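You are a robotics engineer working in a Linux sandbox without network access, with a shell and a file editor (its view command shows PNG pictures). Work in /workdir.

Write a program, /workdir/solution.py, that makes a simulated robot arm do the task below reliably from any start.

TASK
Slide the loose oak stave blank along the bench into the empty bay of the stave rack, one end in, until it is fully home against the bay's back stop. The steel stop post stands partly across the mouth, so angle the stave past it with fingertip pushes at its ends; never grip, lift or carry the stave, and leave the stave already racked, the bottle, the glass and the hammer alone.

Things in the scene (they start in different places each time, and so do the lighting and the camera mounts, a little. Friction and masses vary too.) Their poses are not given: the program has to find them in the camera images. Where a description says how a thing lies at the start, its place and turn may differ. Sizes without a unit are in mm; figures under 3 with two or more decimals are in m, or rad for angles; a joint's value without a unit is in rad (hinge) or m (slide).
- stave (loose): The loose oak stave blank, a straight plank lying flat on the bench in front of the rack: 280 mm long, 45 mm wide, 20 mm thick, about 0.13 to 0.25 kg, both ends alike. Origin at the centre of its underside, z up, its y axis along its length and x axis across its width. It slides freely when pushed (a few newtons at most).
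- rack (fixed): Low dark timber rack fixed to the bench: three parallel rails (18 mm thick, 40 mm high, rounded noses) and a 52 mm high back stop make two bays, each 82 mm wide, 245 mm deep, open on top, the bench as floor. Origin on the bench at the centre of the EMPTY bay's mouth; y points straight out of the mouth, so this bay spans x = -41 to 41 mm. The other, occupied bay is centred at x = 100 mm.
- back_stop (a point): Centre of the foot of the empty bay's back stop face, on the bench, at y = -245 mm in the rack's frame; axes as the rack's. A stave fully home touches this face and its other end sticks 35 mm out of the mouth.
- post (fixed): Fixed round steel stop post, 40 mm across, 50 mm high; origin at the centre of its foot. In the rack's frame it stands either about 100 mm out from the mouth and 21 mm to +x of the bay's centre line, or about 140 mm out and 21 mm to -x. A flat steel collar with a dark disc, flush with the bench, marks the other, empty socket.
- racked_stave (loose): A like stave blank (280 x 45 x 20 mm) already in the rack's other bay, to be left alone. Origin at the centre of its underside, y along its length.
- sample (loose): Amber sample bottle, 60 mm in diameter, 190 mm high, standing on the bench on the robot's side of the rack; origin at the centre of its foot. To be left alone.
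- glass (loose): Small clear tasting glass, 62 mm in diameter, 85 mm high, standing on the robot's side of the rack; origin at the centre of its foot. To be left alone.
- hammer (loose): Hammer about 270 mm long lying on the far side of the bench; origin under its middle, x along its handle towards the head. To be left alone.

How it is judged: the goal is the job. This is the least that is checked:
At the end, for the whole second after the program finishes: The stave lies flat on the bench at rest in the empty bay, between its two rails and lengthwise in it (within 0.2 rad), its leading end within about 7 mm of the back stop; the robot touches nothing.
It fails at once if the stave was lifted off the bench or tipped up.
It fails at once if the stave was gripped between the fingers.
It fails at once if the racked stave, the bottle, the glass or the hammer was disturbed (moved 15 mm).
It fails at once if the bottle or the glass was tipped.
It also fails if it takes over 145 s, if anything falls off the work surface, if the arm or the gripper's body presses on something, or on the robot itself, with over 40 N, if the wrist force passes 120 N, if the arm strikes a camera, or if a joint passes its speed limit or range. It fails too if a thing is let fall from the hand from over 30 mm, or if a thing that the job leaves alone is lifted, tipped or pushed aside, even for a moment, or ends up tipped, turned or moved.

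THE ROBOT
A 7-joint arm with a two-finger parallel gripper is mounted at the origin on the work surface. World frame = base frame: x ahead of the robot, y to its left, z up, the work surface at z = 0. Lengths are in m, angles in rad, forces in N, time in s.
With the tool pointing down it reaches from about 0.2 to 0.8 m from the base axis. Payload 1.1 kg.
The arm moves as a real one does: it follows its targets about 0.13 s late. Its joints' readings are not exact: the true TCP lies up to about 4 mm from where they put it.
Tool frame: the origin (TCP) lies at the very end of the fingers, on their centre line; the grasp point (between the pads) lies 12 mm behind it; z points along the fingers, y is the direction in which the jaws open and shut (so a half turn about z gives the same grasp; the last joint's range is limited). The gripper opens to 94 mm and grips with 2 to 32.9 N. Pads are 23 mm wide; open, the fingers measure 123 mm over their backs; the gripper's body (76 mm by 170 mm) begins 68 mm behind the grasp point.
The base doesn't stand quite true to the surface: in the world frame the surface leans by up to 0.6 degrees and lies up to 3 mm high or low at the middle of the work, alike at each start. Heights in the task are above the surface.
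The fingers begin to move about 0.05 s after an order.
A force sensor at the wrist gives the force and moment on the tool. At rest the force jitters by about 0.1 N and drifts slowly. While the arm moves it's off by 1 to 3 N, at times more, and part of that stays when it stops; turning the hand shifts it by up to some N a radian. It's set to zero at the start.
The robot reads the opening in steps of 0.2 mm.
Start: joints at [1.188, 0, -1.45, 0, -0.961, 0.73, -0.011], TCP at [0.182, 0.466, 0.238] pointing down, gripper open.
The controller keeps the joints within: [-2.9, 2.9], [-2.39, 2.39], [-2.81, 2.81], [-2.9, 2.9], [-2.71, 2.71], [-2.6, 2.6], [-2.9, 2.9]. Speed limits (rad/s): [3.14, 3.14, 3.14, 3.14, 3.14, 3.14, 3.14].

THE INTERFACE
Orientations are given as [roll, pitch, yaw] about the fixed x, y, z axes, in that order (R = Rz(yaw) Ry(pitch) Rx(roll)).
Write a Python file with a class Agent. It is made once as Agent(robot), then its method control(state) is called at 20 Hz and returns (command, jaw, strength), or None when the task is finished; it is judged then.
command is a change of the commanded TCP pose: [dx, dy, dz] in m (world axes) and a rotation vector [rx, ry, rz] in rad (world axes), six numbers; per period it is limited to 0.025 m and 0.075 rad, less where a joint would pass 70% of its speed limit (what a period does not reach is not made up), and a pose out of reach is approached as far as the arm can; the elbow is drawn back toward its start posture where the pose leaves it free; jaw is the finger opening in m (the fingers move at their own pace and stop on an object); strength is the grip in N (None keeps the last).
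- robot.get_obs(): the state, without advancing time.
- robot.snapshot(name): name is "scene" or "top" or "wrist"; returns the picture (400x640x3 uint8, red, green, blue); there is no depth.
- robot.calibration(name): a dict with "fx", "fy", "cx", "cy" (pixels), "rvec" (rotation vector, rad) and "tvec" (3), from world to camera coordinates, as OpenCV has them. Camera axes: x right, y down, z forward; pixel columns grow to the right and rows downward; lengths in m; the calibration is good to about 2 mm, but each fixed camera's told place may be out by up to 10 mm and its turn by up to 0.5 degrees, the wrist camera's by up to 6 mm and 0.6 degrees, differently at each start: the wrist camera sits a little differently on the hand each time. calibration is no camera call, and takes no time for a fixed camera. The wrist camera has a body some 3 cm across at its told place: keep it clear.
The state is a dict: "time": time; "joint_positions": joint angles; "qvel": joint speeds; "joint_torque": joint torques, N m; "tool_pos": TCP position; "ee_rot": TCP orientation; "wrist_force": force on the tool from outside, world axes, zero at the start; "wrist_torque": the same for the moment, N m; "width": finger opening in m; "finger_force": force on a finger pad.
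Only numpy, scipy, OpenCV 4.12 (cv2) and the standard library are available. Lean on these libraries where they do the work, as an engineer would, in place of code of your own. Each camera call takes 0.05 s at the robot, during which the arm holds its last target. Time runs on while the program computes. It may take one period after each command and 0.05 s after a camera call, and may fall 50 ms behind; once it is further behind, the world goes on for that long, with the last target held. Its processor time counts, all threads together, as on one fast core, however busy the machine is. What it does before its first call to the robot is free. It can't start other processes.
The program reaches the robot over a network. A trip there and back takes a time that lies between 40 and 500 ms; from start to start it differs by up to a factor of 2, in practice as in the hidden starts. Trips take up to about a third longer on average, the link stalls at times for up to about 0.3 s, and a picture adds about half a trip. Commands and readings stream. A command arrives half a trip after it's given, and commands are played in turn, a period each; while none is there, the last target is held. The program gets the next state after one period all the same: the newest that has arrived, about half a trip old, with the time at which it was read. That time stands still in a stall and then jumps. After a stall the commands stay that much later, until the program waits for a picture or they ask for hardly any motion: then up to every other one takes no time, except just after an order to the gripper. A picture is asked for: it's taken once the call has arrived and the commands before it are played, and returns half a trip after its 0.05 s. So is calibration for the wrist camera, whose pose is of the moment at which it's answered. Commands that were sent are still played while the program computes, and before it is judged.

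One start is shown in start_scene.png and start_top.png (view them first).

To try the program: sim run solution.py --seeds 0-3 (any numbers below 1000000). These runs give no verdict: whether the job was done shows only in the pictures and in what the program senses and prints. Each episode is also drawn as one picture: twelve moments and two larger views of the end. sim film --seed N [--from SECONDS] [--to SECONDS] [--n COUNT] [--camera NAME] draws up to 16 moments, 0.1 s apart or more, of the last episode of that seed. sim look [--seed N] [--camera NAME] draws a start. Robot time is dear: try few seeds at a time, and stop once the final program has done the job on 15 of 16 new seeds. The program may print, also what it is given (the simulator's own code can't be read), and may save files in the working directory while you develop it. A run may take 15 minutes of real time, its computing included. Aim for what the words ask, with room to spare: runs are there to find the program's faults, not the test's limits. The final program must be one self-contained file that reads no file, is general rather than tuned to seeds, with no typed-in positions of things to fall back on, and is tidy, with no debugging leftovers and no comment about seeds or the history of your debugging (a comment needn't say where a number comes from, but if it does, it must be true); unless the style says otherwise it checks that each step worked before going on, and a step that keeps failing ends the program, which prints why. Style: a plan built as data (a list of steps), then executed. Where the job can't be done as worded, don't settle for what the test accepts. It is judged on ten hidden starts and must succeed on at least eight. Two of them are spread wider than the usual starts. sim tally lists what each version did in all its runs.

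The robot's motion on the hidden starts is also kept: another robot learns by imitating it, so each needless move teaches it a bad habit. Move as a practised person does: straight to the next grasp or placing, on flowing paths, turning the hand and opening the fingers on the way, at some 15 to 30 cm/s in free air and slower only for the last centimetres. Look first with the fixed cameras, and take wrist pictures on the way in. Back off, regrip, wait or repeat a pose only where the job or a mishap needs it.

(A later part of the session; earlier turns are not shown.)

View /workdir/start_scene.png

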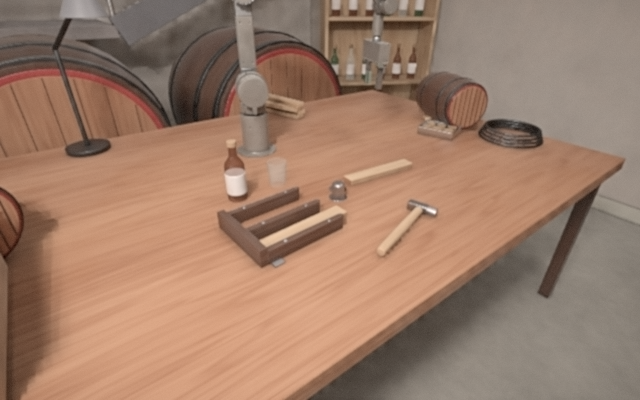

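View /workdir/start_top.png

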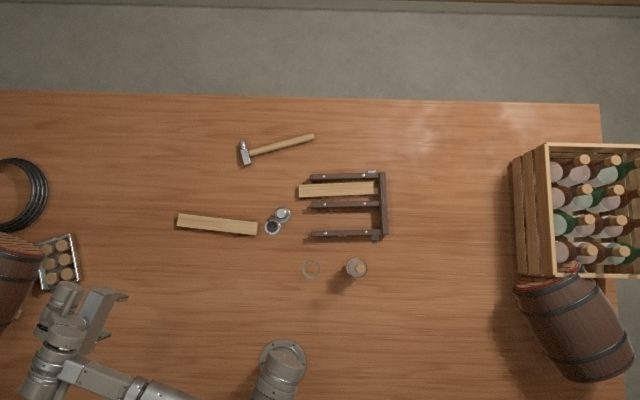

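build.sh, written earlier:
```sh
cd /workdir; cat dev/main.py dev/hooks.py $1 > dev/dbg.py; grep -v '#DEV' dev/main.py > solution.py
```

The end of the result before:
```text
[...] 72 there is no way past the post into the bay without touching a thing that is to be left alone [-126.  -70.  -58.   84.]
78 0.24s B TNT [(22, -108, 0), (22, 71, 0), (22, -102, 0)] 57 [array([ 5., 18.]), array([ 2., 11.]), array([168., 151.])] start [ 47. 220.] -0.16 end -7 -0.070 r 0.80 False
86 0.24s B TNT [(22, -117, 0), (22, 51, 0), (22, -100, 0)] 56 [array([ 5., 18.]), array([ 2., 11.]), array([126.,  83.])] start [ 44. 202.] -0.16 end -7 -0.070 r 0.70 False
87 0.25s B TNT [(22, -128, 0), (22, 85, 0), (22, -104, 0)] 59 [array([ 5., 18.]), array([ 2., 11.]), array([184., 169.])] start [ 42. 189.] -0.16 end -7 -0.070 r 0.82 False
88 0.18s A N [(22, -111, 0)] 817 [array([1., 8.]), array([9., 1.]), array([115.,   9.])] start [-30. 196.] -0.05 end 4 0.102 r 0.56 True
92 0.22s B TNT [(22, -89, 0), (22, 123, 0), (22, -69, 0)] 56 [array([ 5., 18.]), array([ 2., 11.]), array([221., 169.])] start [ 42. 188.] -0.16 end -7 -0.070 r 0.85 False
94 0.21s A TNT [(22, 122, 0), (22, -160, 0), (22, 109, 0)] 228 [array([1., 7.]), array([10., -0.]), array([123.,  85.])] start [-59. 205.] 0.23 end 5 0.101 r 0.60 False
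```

```bash
cd /workdir; PYTHONPATH=dev python3 - <<'E'
from ed import *
rep("(1.5, 0.4))","(1.5, 0.7))")
rep("SWING_COST = 12","SWING_COST = 7")
rep("SWING_COST * len(route.swings))","SWING_COST * len(route.swings) ** 2)")
rep("if gap < 0.002 and","if gap < 0.001 and")
save()
E
python3 dev/t_plan.py | awk '{print $3,$4}' | sort | uniq -c; sh dev/build.sh; sim run dev/dbg.py --seeds 3-6
```

```text
      1 A N
     37 A NT
      1 A T
      1 B N
     48 B NT
      4 B T
      4 is no
seed 3: stopped at 5.19 s: the program stopped with an error, or used up its computing time (5.19 s, 0.76 s of it while the program computed)
  peaks (forces smoothed over 0.04 s; joint_speed as a share of its limit): {'wrist_N': 1.1, 'joint_speed': 0.19}
  printed:
    Traceback (most recent call last):
      File "/workdir/dev/dbg.py", line 873, in control
        c=super().control(st); s.log.append((s.step,st,s.arm.target.copy()))
      File "/workdir/dev/dbg.py", line 642, in control
        command = next(self.commands, None)
      File "/workdir/dev/dbg.py", line 651, in run
        yield from getattr(self, step.action)(*step.arguments)
      File "/workdir/dev/dbg.py", line 862, in g
        yield from f(*a)
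      File "/workdir/dev/dbg.py", line 754, in swing
        to_go = np.abs(track[:, 2] - track[-1, 2]) * 2 * PIVOT
                                                         ^^^^^
    NameError: name 'PIVOT' is not defined
    rack [ 420.3 -133.4] 0.02 post [ 21. 100.] glass [-146. -124.  -96.   40.] nose [ 34.6 197.6] tail [-29.2 470.2] ang 0.230
      2.0-  5.0 fly_in (-1,) Fmax 1.7 shift [1.5 3.9] dang 0.002
seed 4: stopped at 6.72 s: the program stopped with an error, or used up its computing time (6.72 s, 0.78 s of it while the program computed)
  peaks (forces smoothed over 0.04 s; joint_speed as a share of its limit): {'wrist_N': 1.23, 'joint_speed': 0.19}
  printed:
    Traceback (most recent call last):
      File "/workdir/dev/dbg.py", line 873, in control
        c=super().control(st); s.log.append((s.step,st,s.arm.target.copy()))
      File "/workdir/dev/dbg.py", line 642, in control
        command = next(self.commands, None)
      File "/workdir/dev/dbg.py", line 651, in run
        yield from getattr(self, step.action)(*step.arguments)
      File "/workdir/dev/dbg.py", line 862, in g
        yield from f(*a)
      File "/workdir/dev/dbg.py", line 754, in swing
        to_go = np.abs(track[:, 2] - track[-1, 2]) * 2 * PIVOT
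                                                         ^^^^^
    NameError: name 'PIVOT' is not defined
    rack [ 517.5 -207.9] -0.11 post [-21. 140.] glass [-184.  -88. -170.   50.] nose [ 64.4 205.6] tail [-65.1 453.9] ang 0.481
      2.4-  6.5 fly_in (-1,) Fmax 2.0 shift [ 6.4 -0.1] dang 0.013
seed 5: stopped at 5.97 s: the program stopped with an error, or used up its computing time (5.97 s, 0.71 s of it while the program computed)
  peaks (forces smoothed over 0.04 s; joint_speed as a share of its limit): {'wrist_N': 1.05, 'joint_speed': 0.18}
  printed:
    Traceback (most recent call last):
      File "/workdir/dev/dbg.py", line 873, in control
        c=super().control(st); s.log.append((s.step,st,s.arm.target.copy()))
      File "/workdir/dev/dbg.py", line 642, in control
        command = next(self.commands, None)
      File "/workdir/dev/dbg.py", line 651, in run
        yield from getattr(self, step.action)(*step.arguments)
      File "/workdir/dev/dbg.py", line 862, in g
        yield from f(*a)
      File "/workdir/dev/dbg.py", line 754, in swing
        to_go = np.abs(track[:, 2] - track[-1, 2]) * 2 * PIVOT
                                                         ^^^^^
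    NameError: name 'PIVOT' is not defined
    rack [482.1 -50.2] -0.06 post [ 21. 100.] glass [-208. -196. -116.  -82.] nose [ 38.8 202.3] tail [-68.6 460.9] ang 0.393
      2.4-  5.7 fly_in (-1,) Fmax 2.1 shift [ 1.3 -3.7] dang 0.002
seed 6: stopped at 6.23 s: the program stopped with an error, or used up its computing time (6.23 s, 0.79 s of it while the program computed)
  peaks (forces smoothed over 0.04 s; joint_speed as a share of its limit): {'wrist_N': 1.02, 'joint_speed': 0.18}
  printed:
    Traceback (most recent call last):
      File "/workdir/dev/dbg.py", line 873, in control
        c=super().control(st); s.log.append((s.step,st,s.arm.target.copy()))
      File "/workdir/dev/dbg.py", line 642, in control
        command = next(self.commands, None)
      File "/workdir/dev/dbg.py", line 651, in run
        yield from getattr(self, step.action)(*step.arguments)
      File "/workdir/dev/dbg.py", line 862, in g
        yield from f(*a)
      File "/workdir/dev/dbg.py", line 754, in swing
        to_go = np.abs(track[:, 2] - track[-1, 2]) * 2 * PIVOT
                                                         ^^^^^
    NameError: name 'PIVOT' is not defined
    rack [518.2 -42.7] -0.02 post [ 21. 100.] glass [-178. -224. -134. -102.] nose [ 67.9 184.7] tail [-21.4 450. ] ang 0.325
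      2.5-  6.0 fly_in (-1,) Fmax 1.6 shift [ 5.6 -0.4] dang -0.007
seed 3 drawn, picture: /workdir/pics/film_13_3.png
seed 4 drawn, picture: /workdir/pics/film_13_4.png
seed 5 drawn, picture: /workdir/pics/film_13_5.png
seed 6 drawn, picture: /workdir/pics/film_13_6.png
4 run
```

```bash
cd /workdir; PYTHONPATH=dev python3 - <<'E'
from ed import *
rep("* 2 * PIVOT","* (SWING_PIVOT + HALF_LENGTH)")
save()
E
cat > dev/lint.py <<'E'
import dis,builtins,types,re,sys
src=open('/workdir/solution.py').read();c=compile(src,'s','exec');m=types.ModuleType('s');sys.modules['s']=m;g=m.__dict__;exec(c,g)
def w(c):
    for i in dis.get_instructions(c):
        if i.opname=='LOAD_GLOBAL' and i.argval not in g and not hasattr(builtins,i.argval): print('UNDEFINED',i.argval);sys.exit(1)
    for k in c.co_consts:
        if isinstance(k,types.CodeType): w(k)
w(c)
print('unused:',[n for n in g if not n.startswith('__') and len(re.findall(r'\b'+n+r'\b',src))<2],'long:',[i+1 for i,l in enumerate(src.split('\n')) if len(l)>100])
E
echo "python3 dev/lint.py" >> dev/build.sh; sh dev/build.sh && sim run dev/dbg.py --seeds 3-5
```

```text
unused: ['POST_HEIGHT'] long: []
seed 3: ran (23.77 s, 0.82 s of it while the program computed)
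  peaks (forces smoothed over 0.04 s; joint_speed as a share of its limit): {'wrist_N': 9.52, 'joint_speed': 0.22}
  printed:
    rack [ 420.3 -133.4] 0.02 post [ 21. 100.] glass [-146. -124.  -96.   40.] nose [ 34.6 197.6] tail [-29.2 470.2] ang 0.230
      2.0-  5.0 fly_in (-1,) Fmax 1.7 shift [1.5 3.9] dang 0.002
      5.0-  7.8 swing ((-1, 1),) Fmax 1.5 
          top: nose [-99.6 206.1] tail [ 12.5 462.7] ang -0.412 | err nose [-3.9 -2.1] tail [ 7.7 -2.4] tips [ 37.  121.9] gap 119.3 127.0 seen 0.85
      7.8-  9.9 change_ends ((1,),) Fmax 1.3 
      9.9- 12.2 swing ((1,),) Fmax 1.4 
          top: nose [-57.6 204.5] tail [-134.1  473.8] ang 0.277 | err nose [3.3 0.7] tail [-3.8  0.6] tips [  4.4 162.8] gap 104.4 128.2 seen 0.91
     12.2- 13.9 get_behind () Fmax 1.2 
          top: nose [-15.   33.7] tail [-79.1 306.3] ang 0.231 | err nose [ 3.4 -4.1] tail [ 2.1 -4.1] tips [ -2.  157.6] gap 7.7 24.0 seen 0.84
     13.9- 17.1 slide (0.03,) Fmax 2.9 
     17.1- 21.1 seat () Fmax 5.8 
          top: nose [  17.2 -247.1] tail [ 0.9 32.4] ang 0.058 | err nose [-3.3 -2.1] tail [ 8.6 -2.4] tips [-11.7 167.6] gap 15.1 44.0 seen 0.63
     21.1- 22.3 withdraw () Fmax 4.6 
    The stave is home.
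    data/run_346562.pkl
seed 4: ran (25.22 s, 0.85 s of it while the program computed)
  peaks (forces smoothed over 0.04 s; joint_speed as a share of its limit): {'wrist_N': 3.73, 'joint_speed': 0.19}
  printed:
    rack [ 517.5 -207.9] -0.11 post [-21. 140.] glass [-184.  -88. -170.   50.] nose [ 64.4 205.6] tail [-65.1 453.9] ang 0.481
      2.4-  6.5 fly_in (-1,) Fmax 2.0 shift [ 6.4 -0.1] dang 0.013
      6.5-  8.0 swing ((-1, 1),) Fmax 1.9 
          top: nose [ 85.  222.7] tail [-75.7 452. ] ang 0.611 | err nose [0.3 4. ] tail [-2.7  4. ] tips [-41.6 114.4] gap 91.9 103.2 seen 0.62
      8.0- 10.3 change_ends ((1,),) Fmax 2.5 
     10.3- 12.8 swing ((1,),) Fmax 1.9 
          top: nose [ 33.9 214. ] tail [ 76.1 490.8] ang -0.151 | err nose [-9.6  0.7] tail [-0.6  0.5] tips [ -0.2 163. ] gap 64.0 120.0 seen 0.86
     12.8- 14.6 get_behind () Fmax 0.9 
          top: nose [15.3 36.8] tail [ 50.7 314.6] ang -0.127 | err nose [-3.5  1.3] tail [-2.2  1.3] tips [  2.1 152.2] gap 6.5 29.3 seen 0.85
     14.6- 18.0 slide (0.03,) Fmax 2.0 
     18.0- 22.2 seat () Fmax 2.9 
          top: nose [ -14.9 -246.2] tail [-5.3 33.7] ang -0.034 | err nose [ 2.4 -1.2] tail [-5.  -1.3] tips [  7.7 161.3] gap 11.7 50.4 seen 0.67
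     22.2- 23.7 withdraw () Fmax 0.9 
    The stave is home.
    data/run_320907.pkl
seed 5: ran (24.92 s, 0.77 s of it while the program computed)
  peaks (forces smoothed over 0.04 s; joint_speed as a share of its limit): {'wrist_N': 7.19, 'joint_speed': 0.22}
  printed:
    rack [482.1 -50.2] -0.06 post [ 21. 100.] glass [-208. -196. -116.  -82.] nose [ 38.8 202.3] tail [-68.6 460.9] ang 0.393
      2.4-  5.7 fly_in (-1,) Fmax 2.1 shift [ 1.3 -3.7] dang 0.002
      5.7-  8.4 swing ((-1, 1),) Fmax 1.7 
          top: nose [-84.2 187.8] tail [-27.7 462.1] ang -0.203 | err nose [-2.7 -1. ] tail [ 8.3 -1.3] tips [ 36.4 120.7] gap 97.7 187.2 seen 0.99
      8.4- 10.8 change_ends ((1,),) Fmax 1.9 
     10.8- 12.7 swing ((1,),) Fmax 1.8 
          top: nose [-55.5 190.7] tail [-127.7  461.2] ang 0.261 | err nose [2.  1.7] tail [0.  1.7] tips [  0.1 161.8] gap 90.9 177.2 seen 0.86
     12.7- 14.4 get_behind () Fmax 1.4 
          top: nose [-17.6  34.1] tail [-81.5 306.7] ang 0.230 | err nose [ 0.6 -2.1] tail [ 1.5 -2.1] tips [ -1.5 155.6] gap 10.1 63.3 seen 0.81
     14.4- 17.6 slide (0.03,) Fmax 1.6 
     17.6- 21.8 seat () Fmax 6.9 
          top: nose [  19.5 -245.5] tail [-8.7 33. ] ang 0.101 | err nose [-0.8 -0.8] tail [-0.8 -0.8] tips [ -0.7 164.4] gap 13.8 53.4 seen 0.68
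     21.8- 23.4 withdraw () Fmax 0.9 
    The stave is home.
    data/run_331019.pkl
seed 3 drawn, picture: /workdir/pics/film_16_3.png
seed 4 drawn, picture: /workdir/pics/film_16_4.png
seed 5 drawn, picture: /workdir/pics/film_16_5.png
3 run
```

View /workdir/pics/film_16_3.png

```bash
cd /workdir; cat > dev/plot.py <<'E'
import sys,pickle,cv2,numpy as np
out=[]
for f in sys.argv[1:]:
    log,F=pickle.load(open(f,'rb'));a=np.full((300,1600,3),255,np.uint8)
    t=np.array([l[1]['time'] for l in log]);t,i=np.unique(t,return_index=True);P=np.array([log[k][1]['tool_pos'] for k in i]);W=np.array([log[k][1]['wrist_force'] for k in i])
    v=np.linalg.norm(np.gradient(P,t,axis=0),axis=1)
    for s in range(27): cv2.line(a,(s*60,0),(s*60,300),(225,225,225));cv2.putText(a,str(s),(s*60,295),0,.4,0)
    cv2.line(a,(0,250),(1600,250),(150,150,150))
    for y,c in((v*700,(0,0,0)),(P[:,2]*1000,(200,150,0)),(W[:,0]*20,(0,0,255)),(W[:,1]*20,(0,160,0)),(W[:,2]*20,(255,0,255))):
        cv2.polylines(a,[np.int32(np.c_[t*60,250-y])],False,c,1,cv2.LINE_AA)
    out.append(a);print(max(l[1]['finger_force'] for l in log),max(l[1]['width'] for l in log[40:]))
cv2.imwrite('m.png',np.vstack(out))
E
python3 dev/plot.py data/run_346562.pkl data/run_320907.pkl data/run_331019.pkl
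```

View /workdir/m.png

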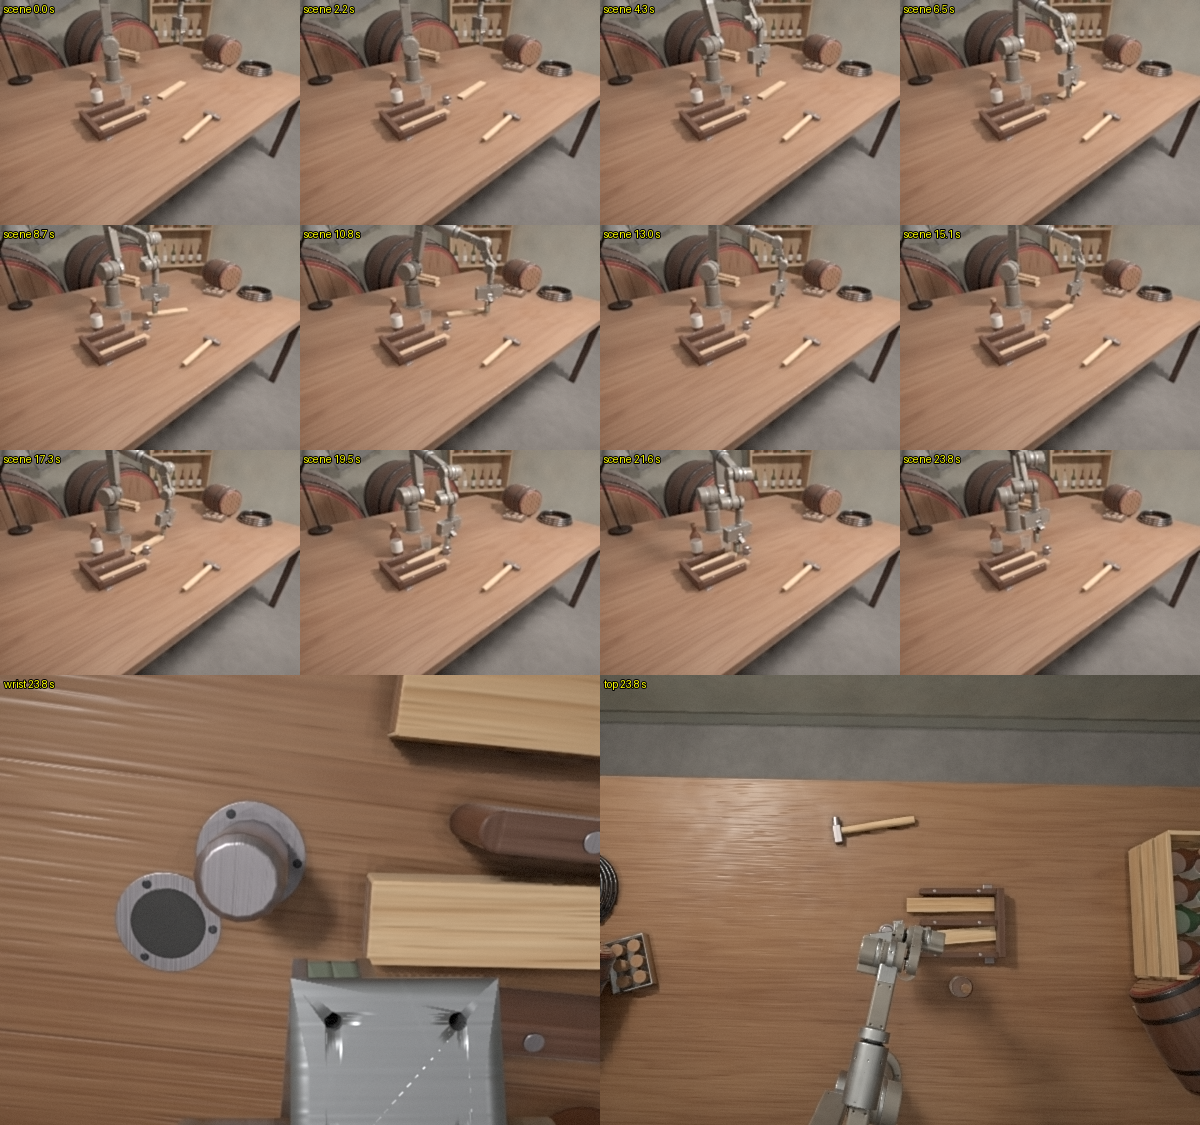

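```text
4.704198348917998 0.000492
1.9422109778763286 0.000492
3.603092458820356 0.000492
```

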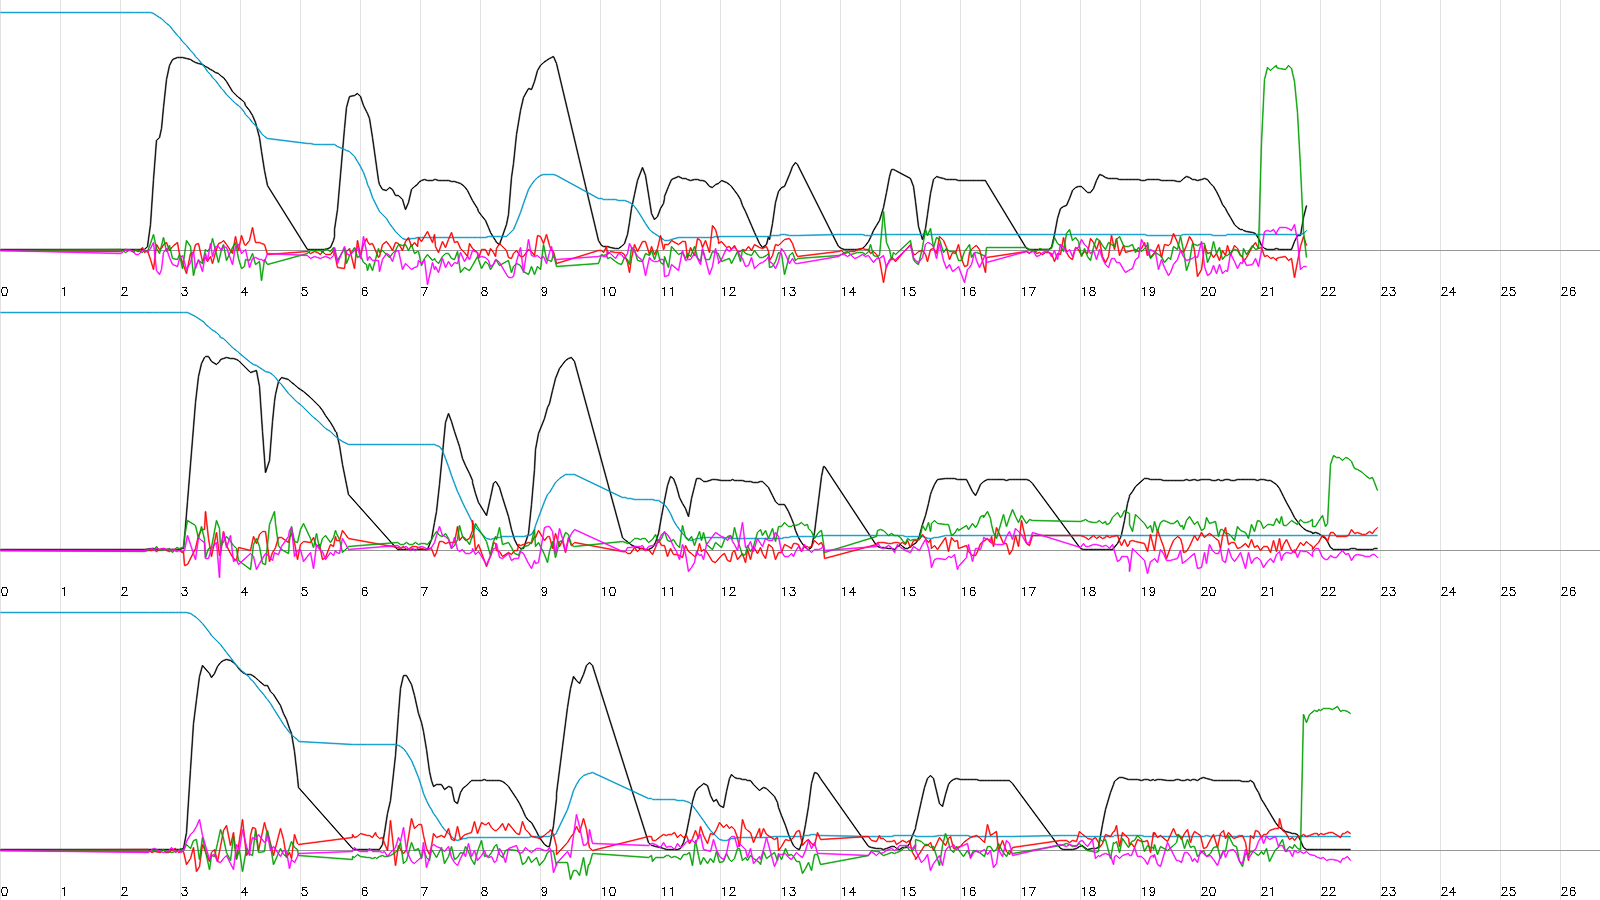

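```bash
cd /workdir; PYTHONPATH=dev python3 - <<'E'
from ed import *
rep("POST_RADIUS, POST_HEIGHT, COLLAR_RADIUS = 0.020, 0.050, 0.029","POST_RADIUS, COLLAR_RADIUS = 0.020, 0.029")
rep("SWING_PIVOT = 0.080","SWING_PIVOT = 0.074")
rep("0.075, 0.100","0.075, 0.115")
rep("        view = self.hand_at((-0.05, end * 0.095)","        point = (-0.04, end * 0.105)\n        view = self.hand_at(point")
rep("self.hand_at((-0.05, end * 0.095)","self.hand_at(point")
block("    # The stave may graze","def choose_route",'''    *swings, slide = tracks(fit.x)
    track = np.vstack(swings + [slide])
    fixed, walls, loose = gaps(scene, track)
    ahead = seen_from_track(track, fixed_discs)[..., 1] < 0.005 - HALF_LENGTH
    nose_gap = fixed[ahead].min(initial=np.inf)
    # The stave's sides may be guided by the post and the rails, but touch nothing loose.
    passable = (nose_gap > -0.001 and fixed.min() > -0.005 and walls.min() > -0.015
                and loose.min() > 0.0005)
    return Route(list(zip(ends, fit.x)), slide, fit.cost, nose_gap, passable)


''')
rep("seen_from_track(track, np.vstack([scene.post, RAIL_ENDS]))","seen_from_track(track, fixed_discs)")
rep('''at the given ends."""
''','''at the given ends."""
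    fixed_discs = np.vstack([scene.post, RAIL_ENDS])

''')
rep("    gap: float          # the least, to","    nose_gap: float     # the least, to")
rep("self.checked_route().gap","self.checked_route().nose_gap");rep("self.stave).gap >","self.stave).nose_gap >")
rep("if gap < 0.001 and","if gap < 0.002 and")
rep('''        aside = self.fingertips() * (1.25, 1)
        return rounded([self.arm.target, self.hand_at(aside, TIP_HEIGHT, NEAR_SPEED),
                        self.hand_at(aside, HOP_HEIGHT, AIR_SPEED),
                        self.hand_at(aside, HOP_HEIGHT, AIR_SPEED),
''','''        low, high = self.way_up(self.fingertips() * (1.25, 1))
        return rounded([self.arm.target, low, high, high,
''')
rep('''    def hop_to(''','''    def way_up(self, point):
        """A low and a high waypoint at a point of the stave's frame, without turning the hand."""
        way = np.array([self.hand_at(point, TIP_HEIGHT + 0.003, PUSH_SPEED),
                        self.hand_at(point, HOP_HEIGHT, AIR_SPEED)])
        way[:, 3:6] = self.arm.target[3:6]
        return way

    def hop_to(''')
block("        clear = self.fingertips() + (0, 0.010)","        self.look_from_top()",'''        low, high = self.way_up(self.fingertips() + (0, STANDOFF))
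        yield from self.arm.follow(rounded([self.arm.target, low, low, high]), guarded=False)
''')
rep('''        self.stave = Pose(*track[-1])
        self.look_from_top()
''','''        self.stave = Pose(*track[-1])
        self.look_from_top()
        if np.any(np.abs(self.fingertips() - BEHIND) > (0.015, 0.009)):
            raise Setback("the fingertips slipped on the tail")
        self.contact = self.fingertips()
''')
rep('''        contact = self.fingertips()
        speeds''','''        speeds''')
rep("self.pushing(track, contact, lean, speeds)\n        self.stave = Pose(*track[-1])\n        for","self.pushing(track, self.contact, lean, speeds)\n        self.stave = Pose(*track[-1])\n        for")
rep("self.hand_at(contact - (0, press)","self.hand_at(self.contact - (0, press)")
rep("        self.commands = self.run()","        self.contact = BEHIND       # the fingertips on the tail, in the stave's frame\n        self.commands = self.run()")
rep('''        if nose[1] + BAY_DEPTH > 0.006 or abs(nose[0]) > BAY_HALF_WIDTH:
            raise Setback("the stave is not home")
''','''        short = nose[1] + BAY_DEPTH
        if short > 0.006 or abs(nose[0]) > BAY_HALF_WIDTH:
            raise Setback("the stave is not home")
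        print(f"The stave is home: its nose is seen {1000 * short:.1f} mm from the back stop, "
              f"and it lies {abs(self.stave.angle):.2f} rad off the bay's axis.")
''')
rep('''                    print("The stave is home.")\n''','')
rep('''    return SOCKETS[np.argmax(''','''    find_post.s = [v[middle].mean() - 0.5 * v[collar].mean() for v in views]  #DEV
    return SOCKETS[np.argmax(''')
save()
E
sh dev/build.sh
for s in $(seq 96 239); do p=$(sim look --seed $s --camera top | awk '{print $2}'); mv $p looks/top_$s.png; done
cat > dev/t_all.py <<'E'
import sys,pickle; sys.path.insert(0,'dev')
from main import *
np.set_printoptions(precision=0,suppress=True,linewidth=200)
cal=[pickle.load(open(f'data/p0_{f}.pkl','rb'))['top'][1] for f in ('87059','60202')]
cam=Camera.from_calibration({k:(cal[0][k]+cal[1][k])/2 for k in cal[0]});R=[]
for i in range(240):
    im=cv2.imread(f'looks/top_{i}.png')
    try:
        sc,st=survey(Picture(im[...,::-1],cam));h=sc.rack.outer(sc.hammer[4]);n=st.outer((0,-.14));g=find_glassware.s
        c=cam.project(at_height(sc.rack.outer((0,.12)),0)).astype(int)
        a=cv2.resize(im[c[1]-20:c[1]+20,c[0]-20:c[0]+20],None,fx=6,fy=6,interpolation=cv2.INTER_CUBIC);m=find_post.s[0]-find_post.s[1]
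        cv2.putText(a,'%d %s %.2f'%(i,'upper' if m>0 else 'lower',m),(3,15),0,.55,(255,255,255));R.append((abs(m),i,a))
        if not(.68<h[0]<.92 and 0<h[1]<.26) or not .17<n[1]<.245 or fit_stave.last[1].mean()<.9 or g[1]<1.8*g[2] or np.abs(fit_rack.heads-SCREWS).max()>.004: print(i,'ODD',h*1e3,n*1e3,fit_stave.last[1].mean(),np.array(g)*1e3,np.abs(fit_rack.heads-SCREWS).max())
        r=choose_route(sc,st);l=gaps(sc,r.slide)[2].min()
        if r.nose_gap<.004 or l<.012 or len(r.swings)>2: print(i,'tight',[e for e,_ in r.swings],'%.1f %.1f %.1f'%(r.nose_gap*1e3,gaps(sc,r.slide)[0].min()*1e3,l*1e3),sc.glassware.ravel()*1e3)
        p=st
        for e,a in r.swings: tr=swing_track(p,e,a);side_contact(sc,tr,e);p=Pose(*tr[-1])
    except (Failure,Setback) as e: print(i,str(e)[:30],sc.post*1e3,sc.glassware.ravel()*1e3)
R.sort(key=lambda r:r[0]);o=[r[2] for r in R[:18]]
cv2.imwrite('m.png',np.vstack([np.hstack(o[i:i+6]) for i in (0,6,12)]))
rng=np.random.default_rng(0);import collections;C=collections.Counter()
for k in range(150):
    sc2=replace(sc,post=SOCKETS[k%2],glassware=np.array([(-.2,0),(-.2,-.1)]),hammer=np.array([(.3,.2)]));a=rng.uniform(-.75,.75);n=Pose(.14*np.sin(a)+rng.uniform(-.05,.05),rng.uniform(.175,.25),a);st=Pose(*n.outer((0,.14)),a)
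    try: r=choose_route(sc2,st);C[len(r.swings),r.nose_gap>.003]+=1
    except Failure: print('syn fail',k%2,n)
print(C)
E
python3 dev/t_all.py
```

View /workdir/m.png

```text
unused: [] long: []
37 there is no way past the post  [ 21. 100.] [-188. -112.  -62.   78.]
41 there is no way past the post  [ 21. 100.] [-164. -168.  -70.   56.]
56 there is no way past the post  [ 21. 100.] [-122. -108.  -74.   84.]
72 there is no way past the post  [ 21. 100.] [-126.  -70.  -58.   84.]
88 tight [-1] 6.0 2.0 8.3 [-174.  -54.  -90.  106.]
98 there is no way past the post  [ 21. 100.] [-156.  -80.  -70.   68.]
102 there is no way past the post  [ 21. 100.] [-116.  -80.  -72.   50.]
111 tight [-1, 1] 2.4 -1.2 7.0 [-142.    6.  -88.  162.]
112 tight [-1, 1] 9.5 5.6 11.2 [-176.  -98. -156.    6.]
117 ODD [785. 201.] [221.  55.] 0.43636363636363634 [62. 41.  9.] 0.0007586866191319555
117 there is no way past the post  [-21. 140.] [-254.  -90. -370. -166.]
121 tight [-1, 1] 6.0 2.9 8.8 [-164.  -64.  -90.   94.]
139 there is no way past the post  [ 21. 100.] [-124.  -96.  -54.   74.]
155 tight [-1, 1] 7.4 3.2 11.1 [-162.  -96. -100.  116.]
167 tight [-1, 1] 9.9 5.8 11.9 [-204.  -76. -166.   68.]
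183 ODD [781.  84.] [ 45. 220.] 0.7454545454545455 [119.  58.  27.] 0.0015548590792782424
185 tight [-1] 7.0 3.4 10.7 [-184.  -14. -100.  122.]
194 ODD [753. 181.] [199.  59.] 0.41818181818181815 [124.  70.   1.] 0.0014379223312822598
194 there is no way past the post  [ 21. 100.] [-344. -164. -274.   10.]
210 tight [-1, 1] 7.4 3.2 11.2 [-118. -114. -100.  114.]
221 ODD [717. 137.] [ 26. 187.] 1.0 [110.  37.  21.] 0.0015780861051980788
231 ODD [810. 118.] [ 76. 195.] 1.0 [121.  43.  25.] 0.0013360451304577636
238 tight [-1, 1] 8.2 3.2 9.7 [-184. -114.  -86.   54.]
syn fail 1 Pose(x=np.float64(-0.06906392679935403), y=0.17619937971426788, angle=-0.7074519523297185)
Counter({(2, np.True_): 116, (1, np.True_): 21, (3, np.True_): 12})
```

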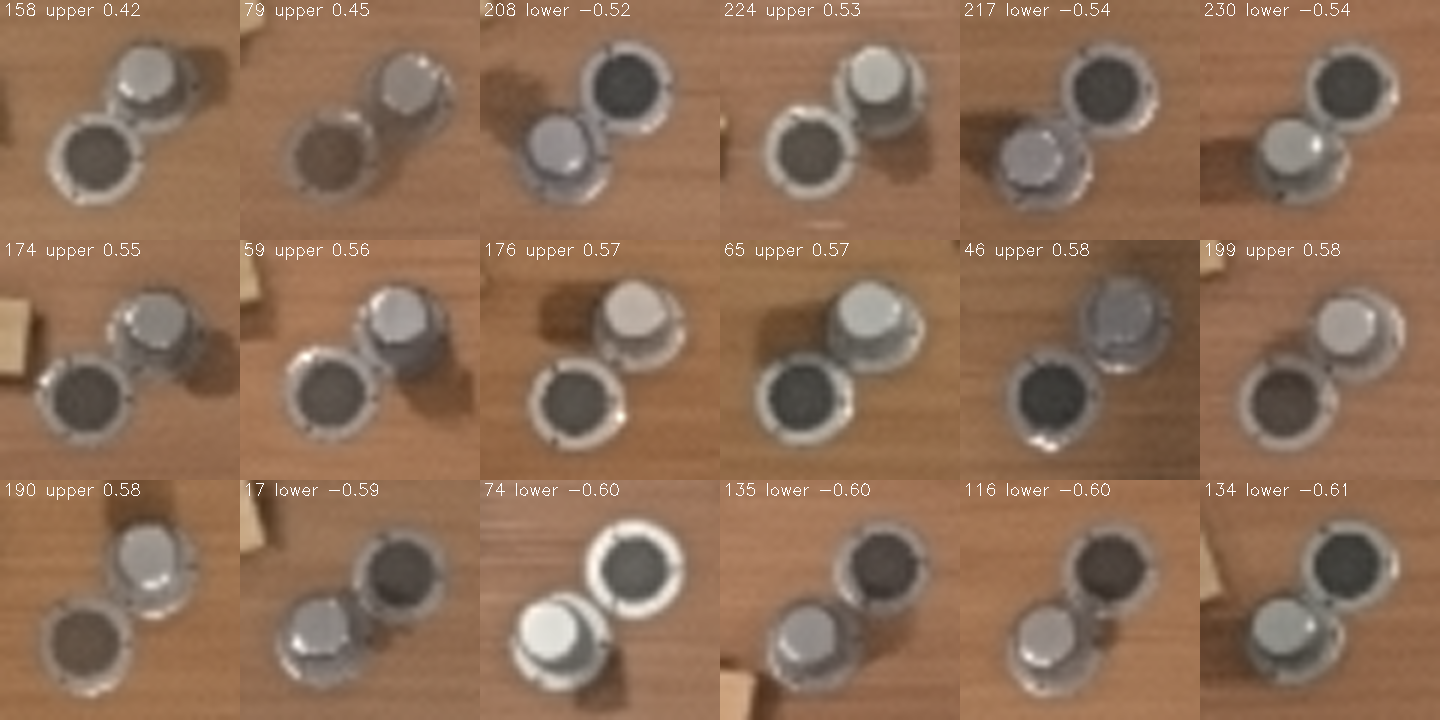

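```bash
cd /workdir; python3 - <<'E'
import sys,pickle; sys.path.insert(0,'dev')
from main import *
cal=[pickle.load(open(f'data/p0_{f}.pkl','rb'))['top'][1] for f in ('87059','60202')]
cam=Camera.from_calibration({k:(cal[0][k]+cal[1][k])/2 for k in cal[0]});o=[]
for i in (117,183,194):
    im=cv2.imread(f'looks/top_{i}.png');P=Picture(im[...,::-1],cam)
    g=lambda a:cv2.cvtColor(np.uint8(np.clip(a,0,255)),cv2.COLOR_GRAY2BGR)
    o.append(np.hstack([cv2.resize(a[110:270,150:400],None,fx=2.5,fy=2.5) for a in (im,g(100+1500*P.oak),g(100+10*P.yellow))]))
cv2.imwrite('m.png',np.vstack(o))
R=[]
for i in range(240):
    if i in (117,194): continue
    P=Picture(cv2.imread(f'looks/top_{i}.png')[...,::-1],cam)
    import main; main.find_hammer=main.find_glassware=lambda *a:None
    sc,st=survey(P);w=sc.rack.outer_pose(st);p=grid(.06,.13,.005);d=abs(p[...,0])
    f=lambda c:(lambda v:np.median(v[d<.016])-np.median(v[d>.04]))(P.plan_view(c,w.outer(p),.02))
    R.append((f(P.yellow),f(P.light),i))
np.set_printoptions(precision=2,suppress=True);R=np.array(R);print(R[R[:,0].argsort()][:10],R[R[:,1].argsort()][:10],np.median(R,0))
E
```

View /workdir/m.png

```text
[[  2.73   0.29 183.  ]
 [  4.27   0.32  56.  ]
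 [  4.28   0.29 105.  ]
 [  4.33   0.31  81.  ]
 [  4.43   0.31  65.  ]
 [  4.65   0.31 112.  ]
 [  4.71   0.31 177.  ]
 [  4.78   0.45 143.  ]
 [  4.79   0.25 167.  ]
 [  4.81   0.36 106.  ]] [[  9.1    0.14 223.  ]
 [  9.92   0.19 237.  ]
 [  5.98   0.2  171.  ]
 [  5.06   0.2   19.  ]
 [  5.06   0.21  68.  ]
 [  5.88   0.21 189.  ]
 [  4.83   0.21 110.  ]
 [  8.84   0.22  55.  ]
 [  5.67   0.22  21.  ]
 [  6.88   0.22  93.  ]] [  8.54   0.33 119.5 ]
```

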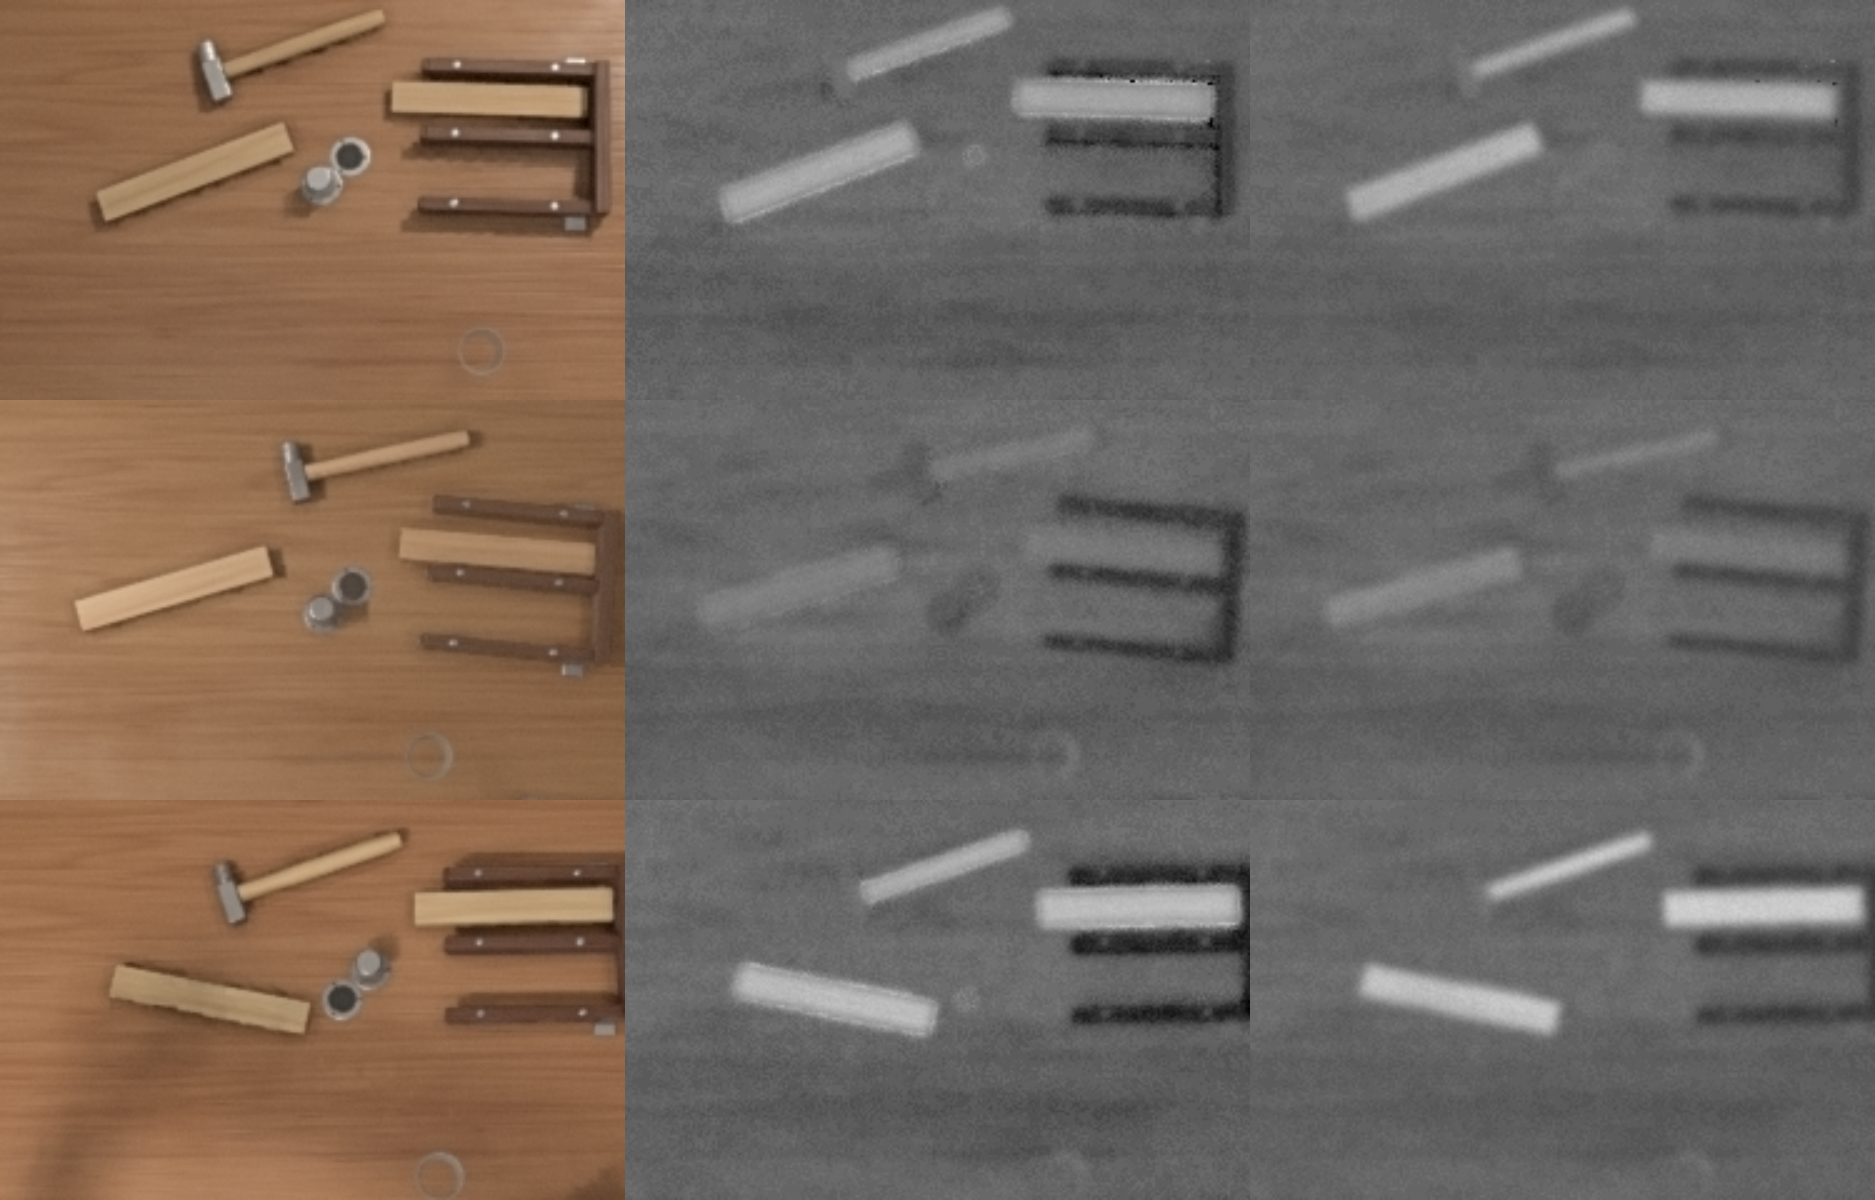

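```bash
cd /workdir; PYTHONPATH=dev python3 - <<'E'
from ed import *
block("    face = picture.plan_view(picture.yellow","    fit_stave.last",'''    face = guess.outer(grid(0.03, 0.13, 0.005))
    yellow = picture.plan_view(picture.yellow, face, THICKNESS)
    contrast = np.percentile(yellow, 85)
    light = np.median(picture.plan_view(picture.light, face, THICKNESS)[yellow >= contrast])
    # Where the stave's hue is much like the bench's, its paleness makes up the contrast.
    lacking = float(max(LEAST_CONTRAST - contrast, 0))
    channel = picture.yellow + lacking * np.clip(1 + (picture.light - light) / 0.3, 0, 1)
    change, found = fit_outline(channel, outline, (0.02, 0.02, 0.15), reaches,
                                least_step=0.4 * (contrast + lacking))
''')
rep("# Points round the stave","LEAST_CONTRAST = 7.0\n# Points round the stave")
block("def find_stave","def fit_wrist_mount",'''def find_stave(picture, scene):
    """Search in front of the rack and in its empty bay for the stave, in the rack's frame."""
    points = grid(0.34, 0.5, 0.005) + (0, 0.22)
    x, y = points[..., 0], points[..., 1]
    view = picture.plan_view(picture.yellow + 8 * picture.light, scene.rack.outer(points),
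                             THICKNESS)
    # Opening removes what is narrower than a stave, such as the hammer's handle.
    disc = cv2.getStructuringElement(cv2.MORPH_ELLIPSE, (7, 7))
    view = cv2.morphologyEx(view, cv2.MORPH_OPEN, disc)
    allowed = (np.abs(x) < np.clip(0.7 * y, 0.04, 0.22)) & (y < 0.55)
    allowed &= np.linalg.norm(points[..., None, :] - scene.hammer, axis=-1).min(-1) > 0.04
    rough = best_match([(view, bar_pattern((HALF_WIDTH, HALF_LENGTH)))], points, (0.16, 0.16),
                       np.arange(-1.2, 1.21, 0.08), allowed)
    return scene.rack.inner_pose(fit_stave(picture, scene.rack.outer_pose(rough)))


''')
rep("find_stave(picture, rack)","find_stave(picture, scene)")
rep("find_stave(self.top_picture(), self.scene.rack)","find_stave(self.top_picture(), self.scene)")
save()
E
sh dev/build.sh; python3 dev/t_all.py | grep -v tight
cat > dev/inject.py <<'E'

class Agent(Agent):
    n=0
    def seat(s):
        s.n+=1
        if s.n==1:
            yield from _A.slide(s,-0.2)
            raise Setback('injected')
        yield from _A.seat(s)
E
sim run dev/dbg.py --seeds 183,111,92; sh dev/build.sh dev/inject.py; sim run dev/dbg.py --seeds 59
```

```text
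unused: [] long: []
37 there is no way past the post  [ 21. 100.] [-188. -112.  -62.   78.]
41 there is no way past the post  [ 21. 100.] [-164. -168.  -70.   56.]
56 there is no way past the post  [ 21. 100.] [-122. -108.  -74.   84.]
72 there is no way past the post  [ 21. 100.] [-126.  -70.  -58.   84.]
98 there is no way past the post  [ 21. 100.] [-156.  -80.  -70.   68.]
102 there is no way past the post  [ 21. 100.] [-116.  -80.  -72.   50.]
139 there is no way past the post  [ 21. 100.] [-124.  -96.  -54.   74.]
221 ODD [717. 137.] [ 26. 187.] 1.0 [110.  37.  21.] 0.0015780861051980788
231 ODD [810. 118.] [ 76. 195.] 1.0 [121.  43.  25.] 0.0013360451304577636
syn fail 1 Pose(x=np.float64(-0.06906392679935403), y=0.17619937971426788, angle=-0.7074519523297185)
Counter({(2, np.True_): 116, (1, np.True_): 21, (3, np.True_): 12})
seed 183: ran (27.07 s, 0.88 s of it while the program computed)
  peaks (forces smoothed over 0.04 s; joint_speed as a share of its limit): {'wrist_N': 6.18, 'joint_speed': 0.18}
  printed:
    rack [ 597.4 -112.8] -0.10 post [-21. 140.] glass [-284. -180. -212.  -30.] nose [ 44.2 225. ] tail [-62.7 483.8] ang 0.392
      2.7-  6.9 fly_in (-1,) Fmax 2.0 shift [-11.5  -1.8] dang -0.001
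      6.9-  8.8 swing ((-1, 1),) Fmax 1.7 
          top: nose [ 97.  253.3] tail [-80.2 470.1] ang 0.685 | err nose [-1.4 -2.3] tail [-3.6 -2.3] tips [-40.5 120.6] gap 121.2 61.9 seen 0.75
      8.8- 11.2 change_ends ((1,),) Fmax 2.1 
     11.2- 13.8 swing ((1,),) Fmax 1.4 
          top: nose [ 44.4 239.8] tail [ 78.9 517.6] ang -0.124 | err nose [-3.   0.5] tail [-2.   0.5] tips [  1.9 163. ] gap 91.2 76.5 seen 0.76
     13.8- 15.8 get_behind () Fmax 1.2 
          top: nose [18.6 30.7] tail [ 60.1 307.6] ang -0.149 | err nose [ 2.8 -3.8] tail [ 1.5 -3.8] tips [ -1.4 157.3] gap 12.9 24.8 seen 0.85
     15.8- 19.5 slide (0.03,) Fmax 2.9 
     19.5- 23.8 seat () Fmax 4.9 
          top: nose [ -14.4 -242.7] tail [ 0.1 36.9] ang -0.052 | err nose [2.7 2.3] tail [-1.8  2.3] tips [  0.8 163.1] gap 16.2 44.9 seen 0.86
    The stave is home: its nose is seen 2.3 mm from the back stop, and it lies 0.05 rad off the bay's axis.
     23.8- 25.5 withdraw () Fmax 1.0 
    data/run_367620.pkl
seed 111: ran (22.96 s, 0.88 s of it while the program computed)
  peaks (forces smoothed over 0.04 s; joint_speed as a share of its limit): {'wrist_N': 13.86, 'joint_speed': 0.24}
  printed:
    rack [ 414. -266.] 0.03 post [ 21. 100.] glass [-144.    8.  -88.  166.] nose [ -1.6 179.7] tail [ 28.8 458. ] ang -0.109
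      2.3-  6.0 fly_in (-1,) Fmax 1.6 shift [3.1 9.2] dang 0.016
      6.0-  7.8 swing ((-1, 1),) Fmax 1.9 
          top: nose [-31.7 187.3] tail [ 38.4 458.4] ang -0.253 | err nose [0.2 2.1] tail [-0.5  2.1] tips [ 44.4 115.8] gap 67.4 12.8 seen 0.84
      7.8-  9.9 change_ends ((1,),) Fmax 1.6 
      9.9- 11.2 swing ((1,),) Fmax 1.7 
          top: nose [-21.2 186.1] tail [ 12.  464.1] ang -0.119 | err nose [1.4 0.6] tail [2.8 0.6] tips [ -2.9 162.9] gap 65.8 18.9 seen 0.86
     11.2- 12.8 get_behind () Fmax 1.3 
          top: nose [-19.7  30.2] tail [-28.1 310.1] ang 0.030 | err nose [-1.9 -2.1] tail [ 0.9 -2.1] tips [ -1.1 155.6] gap 0.3 10.7 seen 0.81
     12.8- 15.9 slide (0.03,) Fmax 1.7 
     15.9- 20.0 seat () Fmax 12.1 
          top: nose [  -5.1 -242.9] tail [-19.4  36.7] ang 0.051 | err nose [-5.1  2.3] tail [-7.   2.3] tips [  6.1 161.3] gap 1.4 64.1 seen 0.48
    The stave is home: its nose is seen 2.1 mm from the back stop, and it lies 0.05 rad off the bay's axis.
     20.0- 21.5 withdraw () Fmax 4.4 
    data/run_360694.pkl
seed 92: ran (30.43 s, 0.8 s of it while the program computed)
  peaks (forces smoothed over 0.04 s; joint_speed as a share of its limit): {'wrist_N': 11.83, 'joint_speed': 0.25}
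  printed:
    rack [612.6 -68.1] -0.04 post [-21. 140.] glass [-290. -200. -224.  -18.] nose [-22.7 196.2] tail [-12. 476.] ang -0.038
      2.6-  6.2 fly_in (1,) Fmax 1.4 shift [ 10.5 -15.9] dang -0.006
      6.2-  8.2 swing ((1, -1, 1),) Fmax 1.6 
          top: nose [-45.2 202.2] tail [ 67.5 458.5] ang -0.414 | err nose [0.9 1. ] tail [2.5 1. ] tips [ -45.  -119.3] gap 33.2 91.6 seen 0.54
      8.2- 10.7 change_ends ((-1, 1),) Fmax 1.6 
     10.7- 12.5 swing ((-1, 1),) Fmax 1.5 
          top: nose [ 57.2 183.2] tail [ 36.2 462.4] ang 0.075 | err nose [ 0.3 -1.5] tail [ 0.  -1.5] tips [-44.  119.6] gap 49.5 17.1 seen 0.71
     12.5- 15.0 change_ends ((1,),) Fmax 1.7 
     15.0- 16.4 swing ((1,),) Fmax 2.5 
          top: nose [ 40.1 185.2] tail [ 90.9 460.5] ang -0.182 | err nose [-1.3  1.1] tail [2.7 1. ] tips [ -3.  162.4] gap 42.8 21.5 seen 0.82
     16.4- 18.4 get_behind () Fmax 2.0 
          top: nose [14.2 27.2] tail [ 61.4 303.2] ang -0.169 | err nose [ 0.1 -5.1] tail [ 0.9 -5.1] tips [ -0.9 158.6] gap 11.2 21.1 seen 0.85
     18.4- 21.5 slide (0.03,) Fmax 2.7 
     21.5- 27.1 seat () Fmax 9.7 
          top: nose [ -16.1 -245.6] tail [-6.5 34.2] ang -0.034 | err nose [ 1.3 -0.7] tail [-7.9 -0.9] tips [  7.8 163.2] gap 10.5 51.5 seen 0.90
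    The stave is home: its nose is seen -0.6 mm from the back stop, and it lies 0.03 rad off the bay's axis.
     27.1- 28.8 withdraw () Fmax 4.9 
    data/run_331716.pkl
seed 92 drawn, picture: /workdir/pics/film_19_92.png
seed 111 drawn, picture: /workdir/pics/film_19_111.png
seed 183 drawn, picture: /workdir/pics/film_19_183.png
3 run
unused: [] long: []
seed 59: ran (37.53 s, 0.91 s of it while the program computed)
  peaks (forces smoothed over 0.04 s; joint_speed as a share of its limit): {'wrist_N': 10.63, 'joint_speed': 0.25}
  printed:
    rack [613.9 -98.8] -0.03 post [ 21. 100.] glass [-336. -210. -242.  -34.] nose [ 55.1 186. ] tail [-29.5 452.9] ang 0.307
      2.9-  7.0 fly_in (-1,) Fmax 1.6 shift [-0.6  3.7] dang -0.001
      7.0- 10.0 swing ((-1, 1),) Fmax 1.5 
          top: nose [-103.   193.9] tail [ 24.1 443.4] ang -0.471 | err nose [-3.8 -3.2] tail [ 8.5 -3.4] tips [ 36.2 123. ] gap 113.4 132.0 seen 0.98
     10.0- 12.5 change_ends ((1,),) Fmax 1.9 
     12.5- 14.9 swing ((1,),) Fmax 2.1 
          top: nose [-57.6 190.7] tail [-127.2  461.9] ang 0.251 | err nose [-0.3  2. ] tail [-1.4  2. ] tips [  1.5 161.5] gap 91.8 168.9 seen 0.89
     14.9- 16.8 get_behind () Fmax 1.5 
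          top: nose [-17.3  32.8] tail [-84.7 304.6] ang 0.243 | err nose [ 0.3 -3.6] tail [ 0.7 -3.6] tips [ -0.7 157.1] gap 10.8 63.0 seen 0.85
     16.8- 20.0 slide (0.03,) Fmax 2.1 
          top: nose [  18.1 -200.2] tail [-19.6  77.2] ang 0.135 | err nose [ 0.8 -2.7] tail [ 0.4 -2.7] tips [ -0.4 156.2] gap 6.9 57.8 seen 0.75
    Step 'seat' did not work: injected.
     23.9- 26.6 back_off () Fmax 2.6 
     26.6- 29.6 fly_in (1,) Fmax 2.4 shift [-0.   5.2] dang -0.000
          top: nose [  18.2 -201.6] tail [-19.5  75.8] ang 0.135 | err nose [ 0.5 -1.3] tail [-0.8 -1.3] tips [  0.9 164.8] gap 7.9 57.9 seen 0.80
     29.6- 31.6 get_behind () Fmax 1.7 
     31.6- 34.2 seat () Fmax 3.4 
          top: nose [  18.6 -246.3] tail [-11.8  32. ] ang 0.109 | err nose [-4.3 -1.3] tail [-0.8 -1.3] tips [  0.1 163.6] gap 10.9 56.4 seen 0.75
    The stave is home: its nose is seen -1.3 mm from the back stop, and it lies 0.11 rad off the bay's axis.
     34.2- 36.0 withdraw () Fmax 7.8 
    data/run_333046.pkl
seed 59 drawn, picture: /workdir/pics/film_20_59.png
1 run
```

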